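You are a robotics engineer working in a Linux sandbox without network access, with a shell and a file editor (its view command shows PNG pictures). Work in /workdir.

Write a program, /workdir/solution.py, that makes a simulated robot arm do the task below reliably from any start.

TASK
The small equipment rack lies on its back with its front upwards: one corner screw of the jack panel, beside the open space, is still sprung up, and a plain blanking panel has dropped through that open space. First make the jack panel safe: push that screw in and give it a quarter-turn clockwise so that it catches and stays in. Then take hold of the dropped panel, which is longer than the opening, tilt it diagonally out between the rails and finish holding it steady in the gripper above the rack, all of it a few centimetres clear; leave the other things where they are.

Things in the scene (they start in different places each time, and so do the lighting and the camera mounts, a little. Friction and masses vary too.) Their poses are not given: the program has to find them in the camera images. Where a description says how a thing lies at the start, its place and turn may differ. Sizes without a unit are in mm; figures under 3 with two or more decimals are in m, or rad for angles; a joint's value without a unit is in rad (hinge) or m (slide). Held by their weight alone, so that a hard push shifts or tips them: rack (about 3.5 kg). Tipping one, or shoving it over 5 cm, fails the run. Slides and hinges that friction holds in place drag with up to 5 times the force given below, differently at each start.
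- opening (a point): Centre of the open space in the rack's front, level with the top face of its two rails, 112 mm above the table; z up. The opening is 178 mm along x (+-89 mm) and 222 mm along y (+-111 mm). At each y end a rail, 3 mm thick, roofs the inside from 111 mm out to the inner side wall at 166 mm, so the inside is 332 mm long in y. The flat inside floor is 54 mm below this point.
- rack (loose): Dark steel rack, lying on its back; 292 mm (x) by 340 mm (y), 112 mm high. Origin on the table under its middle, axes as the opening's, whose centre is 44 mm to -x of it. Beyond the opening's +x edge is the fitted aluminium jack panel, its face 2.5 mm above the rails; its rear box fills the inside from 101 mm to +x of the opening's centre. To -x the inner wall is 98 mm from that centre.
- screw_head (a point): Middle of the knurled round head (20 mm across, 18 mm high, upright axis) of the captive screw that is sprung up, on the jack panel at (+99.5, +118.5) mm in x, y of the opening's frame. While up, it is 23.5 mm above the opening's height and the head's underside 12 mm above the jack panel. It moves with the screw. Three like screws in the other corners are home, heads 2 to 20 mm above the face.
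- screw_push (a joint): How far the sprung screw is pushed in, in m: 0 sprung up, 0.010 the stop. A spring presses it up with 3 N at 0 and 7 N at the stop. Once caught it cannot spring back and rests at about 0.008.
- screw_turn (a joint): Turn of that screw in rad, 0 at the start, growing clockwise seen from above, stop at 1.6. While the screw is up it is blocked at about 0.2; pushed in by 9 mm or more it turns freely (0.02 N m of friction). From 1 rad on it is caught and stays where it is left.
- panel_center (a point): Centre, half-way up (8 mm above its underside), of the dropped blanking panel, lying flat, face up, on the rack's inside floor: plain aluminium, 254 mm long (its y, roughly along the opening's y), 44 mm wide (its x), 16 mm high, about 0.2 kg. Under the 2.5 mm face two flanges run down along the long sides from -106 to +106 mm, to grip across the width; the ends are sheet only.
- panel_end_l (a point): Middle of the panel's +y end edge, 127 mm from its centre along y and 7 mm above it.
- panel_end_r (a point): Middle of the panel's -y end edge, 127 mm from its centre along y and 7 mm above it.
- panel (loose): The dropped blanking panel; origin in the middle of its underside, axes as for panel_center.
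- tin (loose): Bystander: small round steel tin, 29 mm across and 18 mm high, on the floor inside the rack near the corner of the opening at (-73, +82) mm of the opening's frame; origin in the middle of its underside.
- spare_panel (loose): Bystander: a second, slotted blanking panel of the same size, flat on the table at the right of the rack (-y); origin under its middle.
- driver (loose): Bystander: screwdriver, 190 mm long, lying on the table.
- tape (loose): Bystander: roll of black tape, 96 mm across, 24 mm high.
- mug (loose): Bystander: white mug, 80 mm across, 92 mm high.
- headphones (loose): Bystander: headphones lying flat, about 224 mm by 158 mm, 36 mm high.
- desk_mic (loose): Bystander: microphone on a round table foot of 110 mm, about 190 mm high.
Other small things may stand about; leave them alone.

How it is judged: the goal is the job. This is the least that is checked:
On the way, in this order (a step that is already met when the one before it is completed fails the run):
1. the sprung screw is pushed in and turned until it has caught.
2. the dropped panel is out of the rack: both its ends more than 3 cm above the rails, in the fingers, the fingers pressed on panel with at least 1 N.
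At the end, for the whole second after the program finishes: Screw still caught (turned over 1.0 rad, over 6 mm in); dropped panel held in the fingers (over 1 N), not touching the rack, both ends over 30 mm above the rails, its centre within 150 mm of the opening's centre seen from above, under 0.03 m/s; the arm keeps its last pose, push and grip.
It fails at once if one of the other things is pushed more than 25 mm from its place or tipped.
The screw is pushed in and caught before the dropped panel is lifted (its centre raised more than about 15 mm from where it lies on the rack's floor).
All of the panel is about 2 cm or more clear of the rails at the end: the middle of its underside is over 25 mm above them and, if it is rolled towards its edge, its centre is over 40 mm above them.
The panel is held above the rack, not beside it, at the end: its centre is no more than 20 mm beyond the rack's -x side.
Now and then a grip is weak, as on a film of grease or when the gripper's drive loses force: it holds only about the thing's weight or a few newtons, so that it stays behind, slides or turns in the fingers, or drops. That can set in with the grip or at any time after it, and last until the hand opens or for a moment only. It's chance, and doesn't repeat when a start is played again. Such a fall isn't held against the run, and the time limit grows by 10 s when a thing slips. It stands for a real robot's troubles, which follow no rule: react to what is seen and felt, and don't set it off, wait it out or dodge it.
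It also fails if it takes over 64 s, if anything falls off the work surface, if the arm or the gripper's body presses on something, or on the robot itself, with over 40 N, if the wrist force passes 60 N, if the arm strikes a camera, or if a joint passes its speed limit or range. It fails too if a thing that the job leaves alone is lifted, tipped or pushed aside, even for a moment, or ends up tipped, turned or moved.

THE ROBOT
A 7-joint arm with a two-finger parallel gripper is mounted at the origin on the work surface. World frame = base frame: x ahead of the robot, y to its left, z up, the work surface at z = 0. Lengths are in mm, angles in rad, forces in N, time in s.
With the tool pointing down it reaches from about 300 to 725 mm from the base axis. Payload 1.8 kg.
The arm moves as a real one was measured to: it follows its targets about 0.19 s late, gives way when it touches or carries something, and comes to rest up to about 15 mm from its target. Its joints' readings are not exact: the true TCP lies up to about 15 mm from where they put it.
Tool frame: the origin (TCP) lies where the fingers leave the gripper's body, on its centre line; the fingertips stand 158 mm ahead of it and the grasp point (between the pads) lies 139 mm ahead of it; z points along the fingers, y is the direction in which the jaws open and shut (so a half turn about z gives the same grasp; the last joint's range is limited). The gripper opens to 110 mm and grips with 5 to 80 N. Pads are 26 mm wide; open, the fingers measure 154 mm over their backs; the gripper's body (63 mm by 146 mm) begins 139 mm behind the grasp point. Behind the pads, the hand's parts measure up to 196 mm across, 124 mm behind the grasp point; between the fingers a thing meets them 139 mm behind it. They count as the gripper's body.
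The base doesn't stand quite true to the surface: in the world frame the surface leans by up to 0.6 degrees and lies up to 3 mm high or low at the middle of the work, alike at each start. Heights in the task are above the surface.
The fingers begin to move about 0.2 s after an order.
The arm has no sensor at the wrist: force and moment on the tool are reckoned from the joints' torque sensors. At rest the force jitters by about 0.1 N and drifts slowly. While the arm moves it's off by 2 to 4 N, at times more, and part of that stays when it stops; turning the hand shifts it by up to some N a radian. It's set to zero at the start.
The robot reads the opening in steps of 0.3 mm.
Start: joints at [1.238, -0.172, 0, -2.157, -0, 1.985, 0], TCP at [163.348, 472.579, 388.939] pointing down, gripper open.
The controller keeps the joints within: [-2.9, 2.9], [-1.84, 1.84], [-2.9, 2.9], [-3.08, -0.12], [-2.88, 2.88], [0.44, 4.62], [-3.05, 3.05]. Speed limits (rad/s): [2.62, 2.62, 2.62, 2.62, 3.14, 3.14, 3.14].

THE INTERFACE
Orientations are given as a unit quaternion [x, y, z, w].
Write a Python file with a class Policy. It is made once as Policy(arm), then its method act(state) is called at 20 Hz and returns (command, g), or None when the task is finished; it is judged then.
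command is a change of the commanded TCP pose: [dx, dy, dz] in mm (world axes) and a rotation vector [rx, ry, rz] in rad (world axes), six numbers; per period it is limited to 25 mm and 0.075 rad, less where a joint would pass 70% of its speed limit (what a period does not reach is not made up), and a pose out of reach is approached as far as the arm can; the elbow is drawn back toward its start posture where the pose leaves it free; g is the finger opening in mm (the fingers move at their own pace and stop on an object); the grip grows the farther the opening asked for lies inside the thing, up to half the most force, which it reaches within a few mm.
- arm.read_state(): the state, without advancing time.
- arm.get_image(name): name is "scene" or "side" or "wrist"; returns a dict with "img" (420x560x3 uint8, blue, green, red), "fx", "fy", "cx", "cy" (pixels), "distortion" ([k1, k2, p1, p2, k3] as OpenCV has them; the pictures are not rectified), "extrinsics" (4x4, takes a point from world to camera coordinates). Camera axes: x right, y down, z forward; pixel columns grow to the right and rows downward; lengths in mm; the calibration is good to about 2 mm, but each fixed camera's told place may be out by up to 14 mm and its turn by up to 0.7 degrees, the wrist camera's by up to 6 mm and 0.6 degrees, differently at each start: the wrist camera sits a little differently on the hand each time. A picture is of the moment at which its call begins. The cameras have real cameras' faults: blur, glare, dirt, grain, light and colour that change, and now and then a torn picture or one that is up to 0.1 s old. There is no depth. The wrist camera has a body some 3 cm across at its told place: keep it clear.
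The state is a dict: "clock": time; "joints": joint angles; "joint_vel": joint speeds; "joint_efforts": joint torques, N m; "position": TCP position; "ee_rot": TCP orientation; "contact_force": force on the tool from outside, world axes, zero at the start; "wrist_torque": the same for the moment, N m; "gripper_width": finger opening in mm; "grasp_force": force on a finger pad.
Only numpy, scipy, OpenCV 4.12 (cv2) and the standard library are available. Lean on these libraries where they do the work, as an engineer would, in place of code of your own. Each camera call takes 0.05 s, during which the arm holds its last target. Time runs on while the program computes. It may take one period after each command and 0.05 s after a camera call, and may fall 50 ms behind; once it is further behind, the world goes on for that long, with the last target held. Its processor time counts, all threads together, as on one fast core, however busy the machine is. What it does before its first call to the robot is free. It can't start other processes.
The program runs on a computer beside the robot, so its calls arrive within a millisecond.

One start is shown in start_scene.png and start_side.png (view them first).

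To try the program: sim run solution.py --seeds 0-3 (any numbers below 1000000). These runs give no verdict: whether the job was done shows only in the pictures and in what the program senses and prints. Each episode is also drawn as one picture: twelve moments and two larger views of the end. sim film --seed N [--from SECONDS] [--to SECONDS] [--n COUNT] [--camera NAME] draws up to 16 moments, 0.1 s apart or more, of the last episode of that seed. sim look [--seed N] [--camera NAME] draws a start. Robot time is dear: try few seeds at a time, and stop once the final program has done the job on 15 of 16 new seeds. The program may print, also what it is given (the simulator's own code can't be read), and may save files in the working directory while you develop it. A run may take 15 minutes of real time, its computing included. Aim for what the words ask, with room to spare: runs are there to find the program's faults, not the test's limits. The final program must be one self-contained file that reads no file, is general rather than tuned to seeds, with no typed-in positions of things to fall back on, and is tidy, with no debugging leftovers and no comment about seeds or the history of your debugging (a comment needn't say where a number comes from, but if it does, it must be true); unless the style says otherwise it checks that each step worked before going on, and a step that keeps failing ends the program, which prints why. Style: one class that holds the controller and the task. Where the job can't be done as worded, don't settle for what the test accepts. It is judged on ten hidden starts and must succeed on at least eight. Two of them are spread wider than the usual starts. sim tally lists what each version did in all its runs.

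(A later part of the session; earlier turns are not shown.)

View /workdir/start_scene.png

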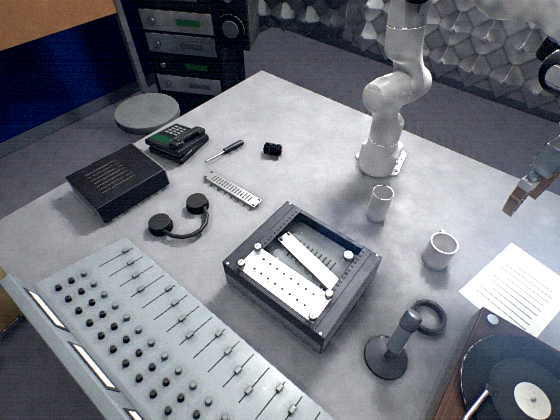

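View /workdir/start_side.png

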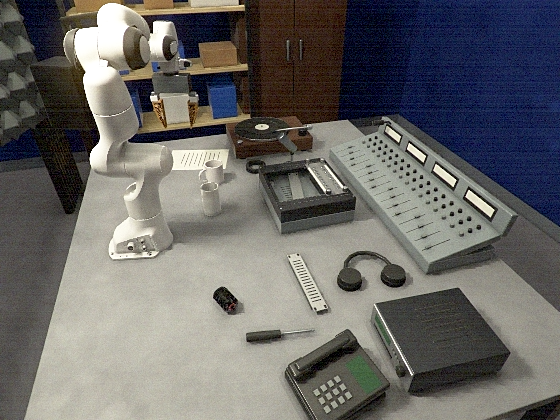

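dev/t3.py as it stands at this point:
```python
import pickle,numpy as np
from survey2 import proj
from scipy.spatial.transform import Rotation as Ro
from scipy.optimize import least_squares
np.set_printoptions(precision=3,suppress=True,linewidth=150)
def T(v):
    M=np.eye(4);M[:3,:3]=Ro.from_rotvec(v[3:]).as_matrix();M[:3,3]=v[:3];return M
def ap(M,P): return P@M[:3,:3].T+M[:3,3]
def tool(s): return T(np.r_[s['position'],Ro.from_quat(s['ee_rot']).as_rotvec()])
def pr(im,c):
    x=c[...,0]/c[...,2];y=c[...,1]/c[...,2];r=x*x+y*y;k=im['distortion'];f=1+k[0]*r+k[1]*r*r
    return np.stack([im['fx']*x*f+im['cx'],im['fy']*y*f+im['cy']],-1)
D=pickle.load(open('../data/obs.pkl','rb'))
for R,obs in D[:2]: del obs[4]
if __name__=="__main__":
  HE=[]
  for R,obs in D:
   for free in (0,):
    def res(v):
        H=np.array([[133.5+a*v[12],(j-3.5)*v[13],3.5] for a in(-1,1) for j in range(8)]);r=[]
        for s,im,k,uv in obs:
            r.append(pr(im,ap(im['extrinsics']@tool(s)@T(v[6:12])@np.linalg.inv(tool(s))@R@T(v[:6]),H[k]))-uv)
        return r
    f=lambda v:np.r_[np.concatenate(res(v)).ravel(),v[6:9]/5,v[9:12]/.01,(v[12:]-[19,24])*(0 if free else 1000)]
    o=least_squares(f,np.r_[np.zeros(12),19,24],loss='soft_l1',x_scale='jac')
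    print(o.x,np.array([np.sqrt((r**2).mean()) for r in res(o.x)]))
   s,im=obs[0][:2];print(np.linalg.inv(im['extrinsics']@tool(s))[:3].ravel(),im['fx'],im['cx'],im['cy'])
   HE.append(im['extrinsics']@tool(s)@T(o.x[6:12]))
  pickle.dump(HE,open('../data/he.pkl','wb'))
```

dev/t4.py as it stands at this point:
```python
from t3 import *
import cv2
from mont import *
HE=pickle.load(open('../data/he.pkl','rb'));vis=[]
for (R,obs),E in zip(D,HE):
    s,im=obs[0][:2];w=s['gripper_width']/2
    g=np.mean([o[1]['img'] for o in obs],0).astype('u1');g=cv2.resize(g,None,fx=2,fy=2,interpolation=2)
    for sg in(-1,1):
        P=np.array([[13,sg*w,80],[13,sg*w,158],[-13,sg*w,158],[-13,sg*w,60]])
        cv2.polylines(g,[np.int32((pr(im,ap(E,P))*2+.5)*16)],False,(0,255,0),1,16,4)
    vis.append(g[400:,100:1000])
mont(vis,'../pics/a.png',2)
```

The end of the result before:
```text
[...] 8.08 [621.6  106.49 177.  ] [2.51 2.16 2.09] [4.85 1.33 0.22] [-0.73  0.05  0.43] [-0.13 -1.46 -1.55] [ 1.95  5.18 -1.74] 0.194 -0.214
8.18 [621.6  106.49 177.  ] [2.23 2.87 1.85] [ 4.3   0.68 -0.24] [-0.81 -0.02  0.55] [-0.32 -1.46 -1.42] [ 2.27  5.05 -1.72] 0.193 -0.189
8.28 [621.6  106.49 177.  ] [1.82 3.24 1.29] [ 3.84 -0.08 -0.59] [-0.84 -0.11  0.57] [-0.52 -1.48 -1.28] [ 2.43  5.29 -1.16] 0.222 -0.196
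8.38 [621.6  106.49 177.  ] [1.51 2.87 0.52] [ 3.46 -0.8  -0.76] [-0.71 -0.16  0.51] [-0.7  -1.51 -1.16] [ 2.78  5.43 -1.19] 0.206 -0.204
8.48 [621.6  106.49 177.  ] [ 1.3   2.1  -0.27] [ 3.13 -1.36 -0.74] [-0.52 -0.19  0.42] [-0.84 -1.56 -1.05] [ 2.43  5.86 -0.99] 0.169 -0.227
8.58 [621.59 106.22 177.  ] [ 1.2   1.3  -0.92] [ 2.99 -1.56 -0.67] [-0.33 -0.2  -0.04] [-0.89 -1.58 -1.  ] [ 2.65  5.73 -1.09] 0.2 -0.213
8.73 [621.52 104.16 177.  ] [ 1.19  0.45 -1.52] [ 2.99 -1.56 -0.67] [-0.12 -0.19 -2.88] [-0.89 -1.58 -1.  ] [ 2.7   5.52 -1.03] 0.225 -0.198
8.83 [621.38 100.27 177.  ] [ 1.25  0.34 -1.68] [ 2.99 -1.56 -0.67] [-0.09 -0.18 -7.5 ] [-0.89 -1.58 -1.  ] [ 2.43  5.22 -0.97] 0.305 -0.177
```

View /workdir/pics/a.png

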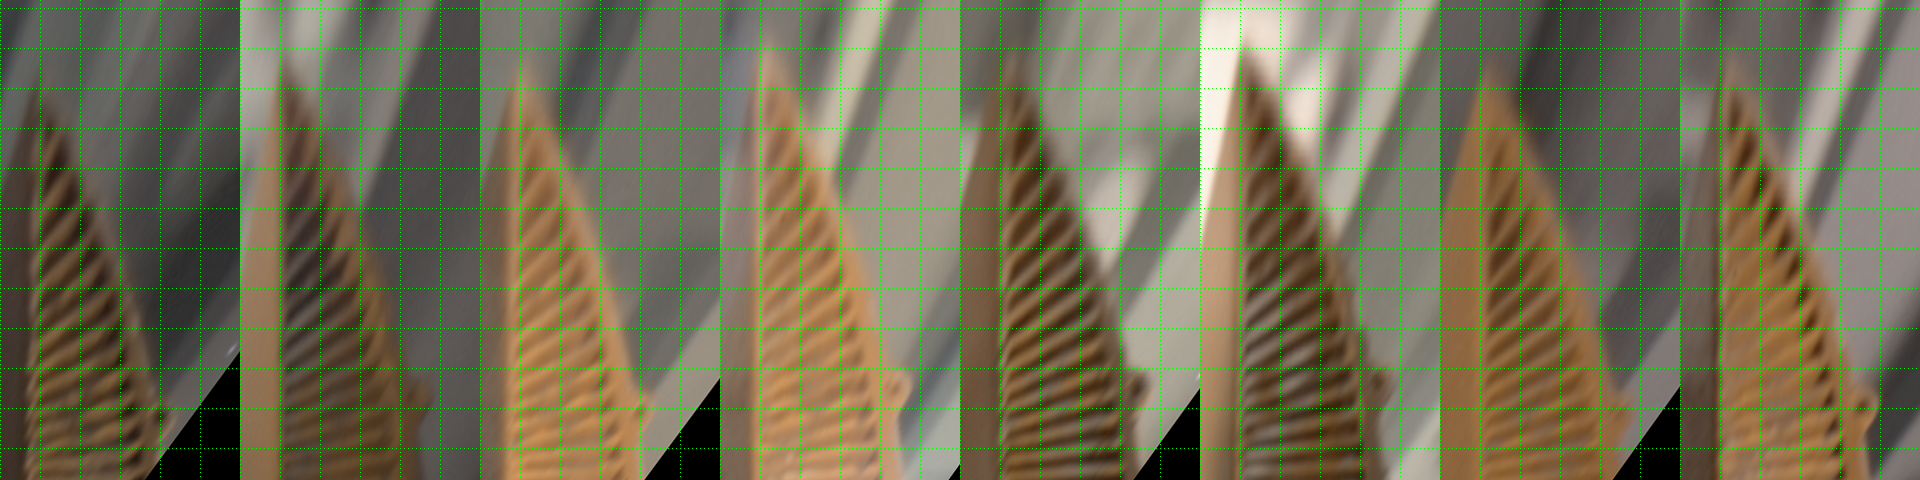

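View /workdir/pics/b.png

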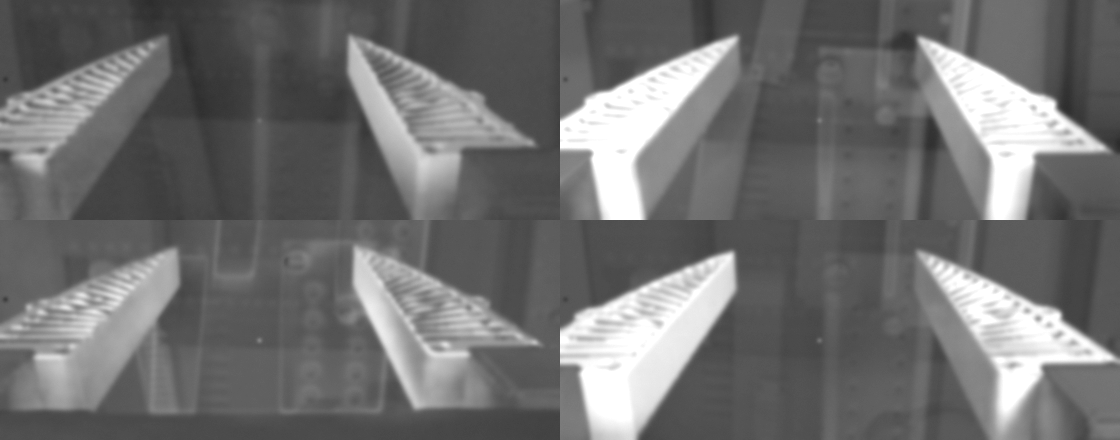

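```bash
cd /workdir/dev; cat > t6.py <<'E'
import pickle,glob,numpy as np
from scipy.spatial.transform import Rotation as Ro
np.set_printoptions(precision=4,suppress=True,linewidth=170)
DH=[(0,333,0),(0,0,-1),(0,316,1),(82.5,0,1),(-82.5,384,-1),(0,0,1),(88,0,1)]
def fk(q):
    M=np.eye(4);O=[];Z=[]
    for (a,d,al),t in zip(DH,q):
        A=np.eye(4);A[:3,:3]=Ro.from_euler('XZ',[al*np.pi/2,t]).as_matrix();A[:3,3]=[a,-np.sin(al*np.pi/2)*d,np.cos(al*np.pi/2)*d]
        M=M@A;O.append(M[:3,3]);Z.append(M[:3,2])
    return M,np.array(O),np.array(Z)
A=[];Y=[];q0=np.array([1.238,-0.172,0,-2.157,0,1.985,0]);N=[]
for f in sorted(glob.glob('../data/s2*')):
    log=pickle.load(open(f,'rb'))[0]
    for s in log[::130]:
        M,_,_=fk(s['joints']);print(M[:3,:3].T@(s['position']-M[:3,3]),(Ro.from_matrix(M[:3,:3]).inv()*Ro.from_quat(s['ee_rot'])).as_rotvec())
    t=np.array([s['clock'] for s in log]);V=np.array([s['joint_vel'] for s in log]);AC=np.gradient(V,t,axis=0)
    for i in range(8,len(log)-1):
        if t[i]-t[i-3]>.16: continue
        s=log[i];c=log[i-2];M,O,Z=fk(s['joints']);J=np.r_[np.cross(Z,s['tip']-O).T,Z.T*200]
        Rc=Ro.from_rotvec(c['br'])*Ro.from_rotvec(c['er'])*Ro.from_quat(c['ee_rot'])
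        e=np.r_[c['ref']+c['bp']-s['tip'],200*(Rc*Ro.from_quat(s['ee_rot']).inv()).as_rotvec()]
        n=np.linalg.svd(J)[2][-1]
        if abs(V[i]).max()<.15: N.append((n@(q0-s['joints']),n@V[i]))
        if (abs(V[i])>.004).sum()>=6:
            A.append(np.c_[J*V[i],J*AC[i],J*np.tanh(V[i]/.004)]);Y.append(e)
A=np.concatenate(A);Y=np.concatenate(Y);x=np.linalg.lstsq(A,Y,rcond=None)[0];print(x.reshape(3,7),len(Y),(A@x-Y).reshape(-1,6).std(0))
N=np.array(N);print(np.linalg.lstsq(N[:,:1],N[:,1],rcond=None)[0],np.corrcoef(N.T)[0,1]);print(N[::25].T)
for s in log[60:140:3]: print(s['joint_vel'])
E
python3 t6.py
```

```text
[  0.   -0.  190.5] [ 0.  0. -0.]
[  0.   -0.  190.5] [0. 0. 0.]
[ -0.   -0.  190.5] [ 0. -0. -0.]
[  0.   -0.  190.5] [ 0. -0. -0.]
[ -0.   -0.  190.5] [0. 0. 0.]
[ -0.    0.  190.5] [-0. -0.  0.]
[ -0.   -0.  190.5] [ 0.  0. -0.]
[  0.   -0.  190.5] [0. 0. 0.]
[ -0.    0.  190.5] [ 0. -0.  0.]
[  0.   -0.  190.5] [ 0. -0. -0.]
[  0.   -0.  190.5] [0. 0. 0.]
[ -0.   -0.  190.5] [-0. -0. -0.]
[[ 0.1249  0.1699  0.1258  0.1704  0.0892  0.1727  0.1434]
 [ 0.0039  0.0163  0.0083  0.0106  0.0024  0.0049  0.004 ]
 [-0.0016  0.011  -0.0003  0.0113  0.014   0.0119  0.0134]] 2880 [2.7856 1.9365 2.1387 1.5068 2.2732 0.7768]
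[-0.0743] -0.6548514520664086
[[-0.4478 -0.6844 -0.8618  0.6601 -0.0931  0.3427 -0.6909 -0.6658 -0.241  -0.4954  0.6945  0.8401 -0.2433 -0.6872 -0.6628 -0.8074]
 [ 0.1057  0.0549  0.054  -0.0005  0.0416 -0.0834  0.0864  0.0256  0.0909  0.0741 -0.0463 -0.0036  0.073   0.0492  0.0428  0.0052]]
[-0.1856  0.0269  0.1649  0.0444  0.0314 -0.0365 -0.0439]
[-0.1714  0.0245  0.1609  0.0282  0.0194 -0.0171 -0.025 ]
[-0.1125  0.0167  0.1133  0.0102  0.0087 -0.0009 -0.0054]
[-0.113   0.0393  0.1585  0.0113  0.0372  0.0001  0.0009]
[-0.064   0.1289  0.2108  0.0444  0.0814  0.0004 -0.0001]
[-0.0051  0.2414  0.2491  0.0729  0.0887  0.1401  0.166 ]
[-0.0017  0.3344  0.2811  0.1316  0.0865  0.1833  0.2318]
[-0.0006  0.3758  0.2625  0.1952  0.071   0.1622  0.2323]
[-0.0007  0.3601  0.2177  0.2299  0.0445  0.116   0.2023]
[-0.0004  0.2892  0.1528  0.2157  0.0159  0.0619  0.1531]
[-0.0003  0.1589  0.0703  0.14   -0.0002  0.0088  0.0757]
[-0.0332  0.0328  0.0363  0.051   0.0003  0.0008  0.0154]
[-0.0652 -0.0004  0.0503  0.0262 -0.0007  0.0008  0.032 ]
[-0.0546 -0.0007  0.0538  0.0005  0.0003  0.0411  0.0662]
[-0.04   -0.0003  0.0556  0.0011  0.0009  0.0431  0.0716]
[-0.0331  0.      0.0514 -0.0003 -0.0009  0.0313  0.0564]
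[-0.036  -0.0006  0.0463 -0.0003 -0.0009  0.0187  0.0324]
[-0.0282  0.0014  0.0286 -0.0012  0.001   0.0041  0.0763]
[-0.0088  0.0007  0.0045  0.0008  0.0001  0.001   0.4035]
[-0.0008  0.0008 -0.001  -0.0003  0.0004  0.0007  0.7761]
[ 0.0005  0.0008  0.0012 -0.0002 -0.0007  0.      1.084 ]
[ 0.0005 -0.0004 -0.0022 -0.0006 -0.0004  0.0008  1.2996]
[ 0.0434  0.0004 -0.0571  0.0006 -0.0006 -0.0001  1.411 ]
[ 0.0671  0.002  -0.0735 -0.0003 -0.0013  0.0008  1.4304]
[ 0.0643  0.0035 -0.0654  0.0003  0.0003 -0.      1.3463]
[ 0.0434  0.0032 -0.0454  0.0004  0.0011  0.0008  1.1527]
[ 0.0137  0.0016 -0.0154 -0.0005 -0.0002  0.0006  0.8572]
```

```bash
cd /workdir/dev; cat > sysid.py <<'E'
import numpy as np, pickle
from scipy.spatial.transform import Rotation as Ro
DH=[(0,333,0),(0,0,-1),(0,316,1),(82.5,0,1),(-82.5,384,-1),(0,0,1),(88,0,1)]
def jac(q,tip):
    p=np.zeros(3);R=np.eye(3);J=[]
    for (a,d,al),t in zip(DH,q):
        p=p+R[:,0]*a;R=R@Ro.from_euler('XZ',[al*np.pi/2,t]).as_matrix();p=p+R[:,2]*d
        J.append(np.r_[np.cross(R[:,2],tip-p),R[:,2]])
    return np.array(J).T
DOWN=Ro.from_rotvec([np.pi,0,0])
class Policy:
    def __init__(s, arm):
        s.arm=arm; s.log=[]; s.g=110; s.gen=s.run(); s.d=np.zeros(7);s.eps=.002
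    def act(s, st):
        s.st=st
        return next(s.gen,None)
    def meas(s):
        R=Ro.from_quat(s.st['ee_rot']); return s.st['position']+R.apply([0,0,158]),R
    def step(s,p,R):
        s.p,s.R=p,R
        pm,Rm=s.meas(); J=jac(s.st['joints'],pm); e=np.r_[p-pm,(R*Rm.inv()).as_rotvec()]
        b=J@(s.d*np.tanh(np.linalg.pinv(J)@e/s.eps))
        Rc=Ro.from_rotvec(b[3:])*R; pc=p+b[:3]-Rc.apply([0,0,158])
        c=np.r_[pc-s.pc,(Rc*s.Rc.inv()).as_rotvec()]; s.pc,s.Rc=pc,Rc
        s.log.append(dict(s.st,ref=p,tip=pm,b=b,e=e,J=J,d=s.d.copy()))
        return c,s.g
    def move(s,p,R,T,hold=0.7):
        n=int(T*20); p0=s.p.copy(); R0=s.R; rv=(R*R0.inv()).as_rotvec()
        for i in range(1,n+1):
            u=i/n; u=u*u*(3-2*u)
            yield s.step(p0+(np.array(p)-p0)*u,Ro.from_rotvec(rv*u)*R0)
        for i in range(int(hold*20)): yield s.step(s.p,s.R)
        l=s.log[-1];print(np.round(s.p,1),np.round(l['e'][:3],1),np.round(l['e'][3:]*100,2),np.round(np.linalg.pinv(l['J'])@l['e']*100,2),np.round(s.st['joint_vel']*100,1))
    def run(s):
        s.p,s.R=s.meas(); s.pc=s.st['position'].copy(); s.Rc=s.R
        R=Ro.from_rotvec([0,0,1.57])*DOWN;o=np.array([580,60,230.])
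        yield from s.move(o,R,2.5,2.5)
        for d in (np.zeros(7),np.array([3,5,3,7,11,10,13])*1e-3):
            s.d=d;print(d)
            for ax in np.eye(3):
                yield from s.move(o+ax*40,R,1.2)
                yield from s.move(o,R,1.2)
            for ax in np.eye(3):
                yield from s.move(o,Ro.from_rotvec(ax*.2)*R,1.2)
                yield from s.move(o,R,1.2)
        pickle.dump(s.log,open('/workdir/data/id.pkl','wb'))
E
cd ..; sim run dev/sysid.py --seeds 5; cat > dev/t7.py <<'E'
import pickle,numpy as np
np.set_printoptions(precision=4,suppress=True,linewidth=170)
log=pickle.load(open('/workdir/data/id.pkl','rb'));W=np.array([1,1,1,200,200,200])
t=np.array([s['clock'] for s in log]);V=np.array([s['joint_vel'] for s in log]);AC=np.gradient(V,t,axis=0)
from scipy.optimize import least_squares
# joint-level backlash + lag model driven by commands
A=[];Y=[]
for i in range(100,len(log)):
    s=log[i];c=log[i-1]
    e=c['e']+c['b']-c['J']@(s['joints']-c['joints'])
    ej=np.linalg.pinv(s['J'])@e
    A.append(np.r_[ej,V[i],AC[i]])
A=np.array(A)
for j in range(7):
    m=abs(A[:,7+j])>.006;X=np.c_[A[m,7+j],A[m,14+j],np.sign(A[m,7+j]),np.ones(m.sum())];x=np.linalg.lstsq(X,A[m,j],rcond=None)[0]
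    print(j+1,m.sum(),x,(X@x-A[m,j]).std(),np.percentile(A[~m,j],[2,98]))
E
python3 dev/t7.py
```

```text
seed 5: ran (51.9 s)
  peaks (forces smoothed over 0.04 s; joint_speed as a share of its limit): {'wrist_N': 1.11, 'joint_speed': 0.29}
  printed:
    [580.  60. 230.] [ 0.2 -1.   4.5] [-0.41  0.83  0.82] [-0.07  0.68 -0.02  2.2  -0.21 -2.4  -0.79] [-7.2  0.   7.5 -0.  -0.  -0.   0.1]
    [0. 0. 0. 0. 0. 0. 0.]
    [620.  60. 230.] [ 1.3 -0.   3.3] [0.08 0.94 1.45] [-0.28  1.26  0.08  2.78  0.31 -2.45 -1.71] [-3.5  0.   3.8 -0.   0.   0.  -0.1]
    [580.  60. 230.] [-2.4 -3.5  3.4] [-1.13 -1.73  0.61] [ 0.22 -2.69  0.   -2.93 -1.54  1.86  0.13] [-1.6  0.   1.7 -0.1 -0.  -0.1  0.1]
    [580. 100. 230.] [ 3.  -1.5  3.5] [-1.63 -1.9  -0.84] [ 0.56 -1.03  0.13 -0.77 -2.02  1.39  2.24] [-0.1  0.  -0.   0.  -0.2 -0.1 -0. ]
    [580.  60. 230.] [-2.2 -5.2  3.5] [-1.09 -1.75  1.92] [-0.03 -2.69 -0.08 -2.92 -1.43  1.84 -1.54] [ 0.1  0.  -0.   0.   0.   0.   0.1]
    [580.  60. 270.] [-3.1 -4.7  6.8] [-1.44  0.36  1.94] [ 0.03 -0.71 -0.01  0.97 -1.48 -2.2  -1.46] [-0.2  0.   0.4 -0.1 -0.1  0.1 -0. ]
    [580.  60. 230.] [ 3.3 -3.9 -0.2] [-1.2  -1.69  2.02] [ 0.05 -0.7   0.   -1.27 -1.49  2.11 -1.47] [-0.2 -0.1  0.3 -0.1 -0.   0.  -0. ]
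    [580.  60. 230.] [1.2 3.5 1.3] [ 1.8  -1.81  0.91] [-0.29 -1.29  0.01 -1.88  2.02  2.01 -2.35] [-0.1 -0.   0.  -0.  -0.1  0.1 -0. ]
    [580.  60. 230.] [ 4.4 -2.1  5.8] [-1.82 -1.83 -0.87] [ 0.5  -0.74  0.14  0.24 -2.1   0.72  2.27] [ 0.   0.1 -0.  -0.  -0.1 -0.1  0.1]
    [580.  60. 230.] [ 0.9 -1.1  3.6] [-0.83  0.92 -0.73] [ 0.25  1.38 -0.12  2.95 -0.57 -2.53  1.09] [-0.1  0.  -0.1  0.1 -0.1 -0.1 -0.1]
    [580.  60. 230.] [-1.2 -3.1  3.3] [-1.8  -2.2  -0.88] [ 0.49 -2.76  0.07 -3.13 -2.04  2.43  2.13] [ 0.   0.  -0.  -0.  -0.1  0.2 -0.1]
    [580.  60. 230.] [-1.2 -3.8  3.3] [-1.42 -2.18  2.09] [ 0.19 -2.73  0.08 -3.09 -1.72  2.36 -1.24] [-0.  -0.1  0.1  0.1  0.   0.1 -0. ]
    [580.  60. 230.] [-1.4 -2.4  3.3] [-1.42 -2.15 -1.02] [ 0.41 -2.76  0.05 -3.13 -1.65  2.41  2.04] [ 0.2 -0.1  0.1  0.1  0.  -0.  -0. ]
    [0.003 0.005 0.003 0.007 0.011 0.01  0.013]
    [620.  60. 230.] [ 2.7 -1.4  4. ] [-0.98  0.01  0.28] [ 0.25  0.74 -0.03  2.08 -1.04 -1.43  0.32] [-0.1  0.2  0.1  0.   0.   0.  -0.1]
    [580.  60. 230.] [-2.5 -1.4  2.9] [-0.76 -1.32 -0.27] [ 0.23 -2.26  0.05 -2.44 -0.93  1.43  0.87] [-0.1  0.1  0.  -0.1  0.1  0.1 -0.1]
    [580. 100. 230.] [ 1.9 -1.5  2.6] [-0.7  -1.03 -0.27] [ 0.16 -0.57 -0.   -0.25 -0.9   0.59  0.75] [-0.  -0.  -0.1 -0.1  0.   0.1  0.1]
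    [580.  60. 230.] [-3.5 -0.3  3. ] [-0.08 -0.99  0.31] [ 0.08 -2.25  0.05 -2.36 -0.23  1.08 -0.11] [ 0.   0.1  0.  -0.2  0.   0.1  0.1]
    [580.  60. 270.] [-2.6 -0.3  1.9] [-0.29  0.56  0.28] [ 0.07 -0.24  0.05  0.31 -0.24 -1.14 -0.09] [-0.1 -0.   0.1  0.  -0.1 -0.   0. ]
    [580.  60. 230.] [1.7 0.1 0.2] [-0.12 -0.85  0.28] [ 0.06 -0.34  0.04 -0.56 -0.23  1.05 -0.1 ] [ 0.1 -0.1  0.1  0.1  0.1 -0.   0. ]
    [580.  60. 230.] [-0.2  1.4  0.5] [ 0.71 -0.87  0.2 ] [-0.1  -0.91  0.01 -1.29  0.82  1.12 -0.83] [-0.1 -0.1 -0.1  0.  -0.   0.1 -0. ]
    [580.  60. 230.] [-0.6 -2.3  1.4] [-0.85 -0.1  -0.28] [ 0.1  -0.34 -0.02 -0.06 -0.91 -0.26  0.69] [ 0.1  0.  -0.   0.   0.   0.1  0. ]
    [580.  60. 230.] [2.1 0.9 3.8] [0.63 0.22 0.15] [-0.23  0.86  0.04  2.22  0.55 -1.52 -0.5 ] [-0.  -0.  -0.   0.1 -0.  -0.1 -0. ]
    [580.  60. 230.] [-2.5 -1.5  2.9] [-0.76 -1.33 -0.08] [ 0.2  -2.25  0.05 -2.43 -0.91  1.43  0.65] [ 0.1 -0.1  0.   0.  -0.   0.1 -0.1]
    [580.  60. 230.] [-2.6 -1.9  2.9] [-0.46 -1.25  0.41] [ 0.04 -2.25 -0.01 -2.42 -0.58  1.37 -0.18] [-0.   0.1  0.  -0.  -0.   0.  -0. ]
    [580.  60. 230.] [-2.8 -0.7  2.9] [-0.42 -1.25 -0.35] [ 0.17 -2.25  0.05 -2.43 -0.55  1.37  0.76] [ 0.2  0.   0.  -0.  -0.   0.1  0.1]
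seed 5 drawn, picture: /workdir/pics/film_6_5.png
1 run
1 274 [0.1886 0.0162 0.0004 0.0038] 0.0030204616348357806 [-0.006   0.0121]
2 255 [ 0.2944  0.0289  0.0115 -0.0081] 0.008736393103293813 [-0.028   0.0136]
3 262 [ 0.0872  0.0039  0.0015 -0.0013] 0.0032356294240916284 [-0.0055  0.0028]
4 339 [ 0.2902  0.0231  0.0181 -0.003 ] 0.010799634627579935 [-0.032   0.0281]
5 124 [0.1822 0.011  0.0193 0.0003] 0.0019587128377874788 [-0.0216  0.0192]
6 316 [ 0.2182  0.012   0.0213 -0.    ] 0.005795934903450054 [-0.0253  0.0257]
7 284 [0.1912 0.0125 0.019  0.0021] 0.003190879086468555 [-0.0219  0.0228]
```

```bash
cd /workdir/dev; cat > t8.py <<'E'
import pickle,numpy as np
from sysid import *
from scipy.optimize import least_squares
np.set_printoptions(precision=3,suppress=True,linewidth=170)
log=pickle.load(open('/workdir/data/id.pkl','rb'))
t=np.array([s['clock'] for s in log]);V=np.array([s['joint_vel'] for s in log]);AC=np.gradient(V,t,axis=0)
I=range(200,len(log));DQ=[];J0=[];Z=[]
for i in I:
    s=log[i];c=log[i-1]
    e=c['e']+c['b']-c['J']@(s['joints']-c['joints'])
    DQ.append(np.linalg.pinv(s['J'])@e);J0.append(s['J']);Z.append(Ro.from_quat(s['ee_rot']).apply([0,0,1]))
DQ=np.array(DQ);J0=np.array(J0);Z=np.array(Z);V=V[200:];AC=AC[200:];m=abs(V)>.006
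def tq(v):
    J=J0.copy();J[:,:3]=(J[:,:3]+np.cross(J[:,3:].transpose(0,2,1),-v[0]*Z[:,None]).transpose(0,2,1))/1000
    K=np.einsum('nij,i,nik->njk',J,np.r_[[v[1]]*3,[v[2]]*3],J)+np.diag(v[3:10])
    return np.einsum('njk,nk->nj',K,DQ-v[10]*V)
def res(v):
    T=tq(v);r=T-v[11:18]*np.sign(V)-v[18:25]-v[25:32]*AC-v[32:39]*V
    return np.r_[r[m],(v[3:10]-[40,30,50,25,35,25,10])*.3,(v[2]-15)*2]
o=least_squares(res,np.r_[240,750,15,40,30,50,25,35,25,10,.15,np.ones(7)*.5,np.zeros(21)],loss='soft_l1',f_scale=.1,x_scale='jac');v=o.x
print(v[:11],v[11:].reshape(4,7),res(v).std(),sep='\n');T=tq(v);print(np.percentile(T,[2,98],axis=0))
E
python3 t8.py
```

```text
[115.231  17.949   9.078  39.885  -5.948  49.895   2.492  34.904   5.186   9.961   0.179]
[[ 0.021 -0.03   0.127 -0.058  0.825  0.235  0.318]
 [ 0.11  -0.028  0.01   0.059 -0.008  0.049 -0.015]
 [ 0.7   -0.074  0.489  0.034  0.452  0.108  0.174]
 [-0.669 -0.209 -4.985  0.292 -0.034  0.142  0.135]]
0.4723624812569653
[[-0.151 -0.173 -0.298 -0.065 -0.98  -0.297 -0.447]
 [ 0.369  0.113  0.316  0.224  0.9    0.37   0.434]]
```

```bash
cd /workdir/dev; cat >> t8.py <<'E'
print('---')
E_=np.array([s['joint_efforts'] for s in log])[200:];Q=np.array([s['joints'] for s in log])[200:];Q=Q-Q.mean(0)
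G=np.c_[np.ones(len(Q)),Q[:,:6],Q[:,[1,3,5]]**2,Q[:,1]*Q[:,3],V,AC]
Pj=np.eye(len(Q))-G@np.linalg.pinv(G)
def r2(v): 
    v=np.r_[v,0.];return np.r_[(Pj@(tq(v)-E_)).ravel(),(v[3:10]-[40,30,50,25,35,25,10])*.01]
o=least_squares(r2,np.r_[240,750,15,40,30,50,25,35,25,10.],x_scale='jac');print(o.x,(Pj@E_).std(0),o.fun[:-7].reshape(-1,7).std(0))
for v in (np.r_[o.x,.17],np.r_[241.5,750,15,40,30,50,25,35,25,10,.17],np.r_[241.5,400,15,40,30,50,25,35,25,10,.17]):
  T=tq(v);print(v)
  for j in range(7): print(j+1,np.percentile(T[V[:,j]>.006,j],[20,50,80]),np.percentile(T[V[:,j]<-.006,j],[20,50,80]))
E
python3 t8.py | sed -n '/---/,$p'
```

```text
---
[199.916 222.971   4.164  28.008  36.961  97.919  23.48   33.16   18.272  17.637] [0.332 0.496 0.356 0.508 0.327 0.288 0.229] [0.279 0.29  0.31  0.361 0.248 0.243 0.125]
[199.916 222.971   4.164  28.008  36.961  97.919  23.48   33.16   18.272  17.637   0.17 ]
1 [0.041 0.223 0.468] [-0.422 -0.128  0.154]
2 [-0.315  0.147  1.173] [-2.83  -1.884 -1.374]
3 [0.035 0.255 0.469] [-0.48  -0.149  0.029]
4 [0.749 1.127 1.803] [-1.228 -0.508 -0.38 ]
5 [0.621 0.707 0.915] [-0.782 -0.698 -0.638]
6 [0.398 0.446 0.478] [-0.406 -0.358 -0.318]
7 [0.373 0.431 0.556] [-0.513 -0.4   -0.315]
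[241.5  750.    15.    40.    30.    50.    25.    35.    25.    10.     0.17]
1 [0.331 0.849 1.549] [-1.525 -0.39   0.403]
2 [-1.237 -0.254  1.323] [-5.311 -3.77  -2.872]
3 [0.212 1.03  1.833] [-1.034 -0.214  0.257]
4 [1.965 2.475 3.198] [-1.456 -0.332 -0.046]
5 [0.762 0.856 1.039] [-1.    -0.876 -0.764]
6 [0.391 0.681 0.763] [-0.4   -0.309 -0.142]
7 [0.33  0.359 0.475] [-0.53  -0.457 -0.399]
[241.5  400.    15.    40.    30.    50.    25.    35.    25.    10.     0.17]
1 [0.187 0.518 0.892] [-0.768 -0.127  0.334]
2 [-0.624  0.029  1.207] [-3.708 -2.593 -1.885]
3 [0.063 0.541 0.909] [-0.464 -0.089  0.173]
4 [1.174 1.564 2.188] [-1.122 -0.31  -0.204]
5 [0.739 0.858 1.133] [-1.012 -0.911 -0.792]
6 [0.721 0.776 0.837] [-0.629 -0.516 -0.466]
7 [0.33  0.359 0.475] [-0.53  -0.457 -0.399]
```

```bash
cd /workdir/dev; cat > t9.py <<'E'
from t3 import *
import cv2
from scipy.ndimage import map_coordinates as mc
HE=pickle.load(open('../data/he.pkl','rb'))
H=np.array([[133.5+a*19,(j-3.5)*24,3.5] for a in(-1,1) for j in range(8)])
def segs(m,w):
    h,h2,y0,y2,t1,t2,t3=m
    S=[[(h-3,y0,158),(-h+3,y0,158)],[(-h,y0,154),(-(h+h2)/2,(y0+y2)/2,110)],[(-(h+h2)/2,(y0+y2)/2,110),(-h2,y2,62)],[(h,t1,150),(h,t2,125)],[(h,t2,125),(h,t3,95)]]
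    S=np.array(S,float)+[0,w,0];return np.r_[S,S*[1,-1,1]]
m0=np.array([12,12,0,0,4.5,15,23.])
data=[]
for (R,obs),E in zip(D,HE):
    s,im=obs[0][:2];w=s['gripper_width']/2
    g=np.mean([o[1]['img'] for o in obs],0).astype('f4');F=g[...,2]-(g[...,0]+g[...,1])/2
    uv=pr(im,ap(E,segs(m0,w)));d=uv[:,1]-uv[:,0];n=np.c_[d[:,1],-d[:,0]]/np.linalg.norm(d,axis=1)[:,None]
    cen=np.repeat(uv.reshape(2,-1,2).mean(1),5,0);n*=np.sign(((uv.mean(1)-cen)*n).sum(1))[:,None]
    o=np.arange(-7,7.01,.25);P=uv[:,None,None,0]+d[:,None,None]*np.linspace(0,1,20)[None,:,None,None]+n[:,None,None]*o[None,None,:,None]
    prof=mc(F,[P[...,1],P[...,0]],order=1).mean(1);gr=prof[:,:-8]-prof[:,8:];k=gr.argmax(1);off=o[4:-4][k]
    print(off,gr.max(1).round())
    pts=uv.mean(1)+n*off[:,None]
    # corner screws
    def fitR():
        f=lambda v:np.concatenate([(pr(im,ap(E@np.linalg.inv(tool(s))@R@T(v),H[k]))-uv).ravel() for s,im,k,uv in obs])
        return R@T(least_squares(f,np.zeros(6),x_scale='jac').x)
    R2=fitR();C=[]
    for s,im,_,_ in obs:
        L=np.log(cv2.cvtColor(im['img'],6).astype('f4')+20);B=cv2.GaussianBlur(L,(0,0),2.5)
        xx=cv2.Sobel(B,5,2,0,scale=.25);yy=cv2.Sobel(B,5,0,2,scale=.25);xy=cv2.Sobel(B,5,1,1,scale=.25);Dd=-(xx+yy)/2-np.hypot((xx-yy)/2,xy)
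        c=[]
        for j,p in enumerate(pr(im,ap(E@np.linalg.inv(tool(s))@R2,np.array([[-97,157,1],[-97,-157,1],[185,157,1],[185,-157,1]])))):
            u,v=np.int32(p)
            if 12<u<548 and 12<v<385 and (v<230 or F[v,u]<15):
                q=Dd[v-10:v+11,u-10:u+11]
                if q.max()>.008:
                    wq=np.maximum(q-q.max()/2,0);yy_,xx_=np.mgrid[-10:11,-10:11];c.append((j,np.array([u+(wq*xx_).sum()/wq.sum(),v+(wq*yy_).sum()/wq.sum()])))
        C.append(c)
    data.append((R2,obs,w,pts,n,C,obs[0][1]['extrinsics']@tool(obs[0][0])))
def res(v,show=False):
    m=v[:7];cs=v[7:11];r=[]
    CS=np.array([[cs[0],cs[2],cs[3]],[cs[0],-cs[2],cs[3]],[cs[1],cs[2],cs[3]],[cs[1],-cs[2],cs[3]]])
    for i,(R,obs,w,pts,n,C,E0) in enumerate(data):
        x=v[11+i*30:41+i*30];E=E0@T(x[:6]);im=obs[0][1]
        uv=pr(im,ap(E,segs(m,w)));rf=((uv.mean(1)-pts)*n).sum(1);r+=[rf/.5,x[:3]/4,x[3:6]/.01,x[12:]/1.]
        rr=[]
        for j,(s,im,k,uv) in enumerate(obs):
            M=E@np.linalg.inv(tool(s))@R@T(x[6:12]+np.r_[x[12+3*j:15+3*j],0,0,0]);a=(pr(im,ap(M,H[k]))-uv).ravel();r.append(a/.4)
            b=np.ravel([pr(im,ap(M,CS[c]))-p for c,p in C[j]]);r.append(b/.6);rr.append((a.std().round(2),b.round(1)))
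        if show: print(x[:6],Ro.from_matrix((R@T(x[6:12]))[:3,:3]).as_euler('xyz'),(R@T(x[6:12]))[:3,3],rf,x[12:].reshape(-1,3).T,*rr,sep='\n   ')
    return np.concatenate(r+[[(cs[3]-1)*2,(m[2])*3]])
o=least_squares(res,np.r_[m0,-97,185,157,1,np.zeros(120)],loss='soft_l1',x_scale='jac',max_nfev=40);print(o.x[:11]);res(o.x,1)
E
time python3 t9.py
```

```text
[-0.5   0.75  1.25  0.5   2.25 -1.25  3.5   6.   -1.5  -0.25] [9. 9. 9. 8. 8. 6. 5. 5. 6. 6.]
[ 1.    1.5   2.75  1.75  3.75 -0.25  4.5   6.   -1.   -0.25] [ 6.  4.  6. 11. 13.  5.  4.  5. 12. 12.]
[ 0.5   1.5   2.75  2.25  4.25 -0.5   1.    1.75  1.    3.  ] [ 9. 10. 11.  8.  9. 10. 10.  8.  8.  7.]
[-1.5   1.5   2.75  1.    3.25 -3.5   0.25  1.    0.25  2.25] [ 8.  7. 10. 11. 10. 10.  9. 10. 12. 11.]
[ 12.47   12.19    0.002  -0.124 -83.985 101.273 -40.318 -96.693 184.845 155.406   0.038]
[-2.053 -4.704 -3.034  0.001 -0.003  0.002]
   [-0.004 -0.015 -0.194]
   [451.219 -70.271 112.527]
   [-0.364  0.231  0.296  0.044  0.331  0.031 -0.16   0.144  0.295 -0.209]
   [[ 0.407  0.284  0.166 -0.38  -0.517 -0.   ]
 [-2.633  0.6    0.929 -0.671  0.311  0.   ]
 [-0.16   0.349  0.113 -0.733  0.322 -0.   ]]
   (np.float64(0.15), array([], dtype=float64))
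   (np.float64(0.11), array([ 0.2, -0.2, -0.3, -0.3]))
   (np.float64(0.1), array([-0.2, -1.3]))
   (np.float64(0.11), array([-0.3, -1.4,  0.7, -0.4]))
   (np.float64(0.43), array([], dtype=float64))
[-3.733 -0.355 -0.342 -0.005 -0.003  0.007]
   [-0.003 -0.025 -0.131]
   [530.893  83.604 113.553]
   [-0.065  0.077 -0.245 -0.056 -0.052  0.352 -1.073 -0.162 -0.213 -0.138]
   [[ 1.342 -0.198 -0.358 -0.306  0.021 -0.   ]
 [-1.838  0.434  0.631 -0.685  0.596  0.   ]
 [ 0.078 -0.225  0.277 -0.625  0.442  0.   ]]
   (np.float64(0.12), array([-1.1,  1. ,  0.1,  0.4]))
   (np.float64(0.08), array([-0.3,  0.2,  0.2,  0.5]))
   (np.float64(0.09), array([0.2, 0.2]))
   (np.float64(0.11), array([0.1, 0.2]))
   (np.float64(0.14), array([0. , 0.1, 1.1, 2. ]))
[ 1.409 -0.8    2.92  -0.    -0.004 -0.007]
   [-0.007 -0.015 -0.059]
   [537.327 -12.152 114.575]
   [-0.003 -0.062 -0.063 -0.181 -0.091 -0.102  0.135  0.135  0.26   0.107]
   [[ 0.764 -0.173 -0.04  -0.473  0.033 -0.002]
 [-2.818  0.606  0.923 -0.309  0.002  0.039]
 [-0.479  0.097 -0.019 -0.346  0.623  0.153]]
   (np.float64(0.1), array([7.4, 6.1]))
   (np.float64(0.12), array([ 0.3, -0.4,  0.2, -0.4]))
   (np.float64(0.08), array([-0.2, -0.2]))
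   (np.float64(0.4), array([], dtype=float64))
   (np.float64(0.09), array([], dtype=float64))
   (np.float64(0.07), array([], dtype=float64))
[ 0.67  -0.745 -3.666  0.002 -0.004 -0.003]
   [-0.005 -0.025 -0.064]
   [522.453   5.449 113.519]
   [ 0.174 -0.097 -0.068 -0.144 -0.152 -0.014  0.397 -0.014  0.079  0.235]
   [[ 0.829 -0.253 -0.338 -0.304  0.263 -0.037]
 [-2.68   0.639  0.85  -0.363  0.072  0.02 ]
 [-0.206 -0.058 -0.121 -0.447  0.41   0.447]]
   (np.float64(0.11), array([-0.2, -0.4]))
   (np.float64(0.08), array([-0.5,  0.1,  0. ,  0.9]))
   (np.float64(0.1), array([0.2, 0.4]))
   (np.float64(0.07), array([1.4, 0.1]))
   (np.float64(0.12), array([], dtype=float64))
   (np.float64(0.11), array([], dtype=float64))

real	0m5.614s
user	0m12.638s
sys	0m0.080s
```

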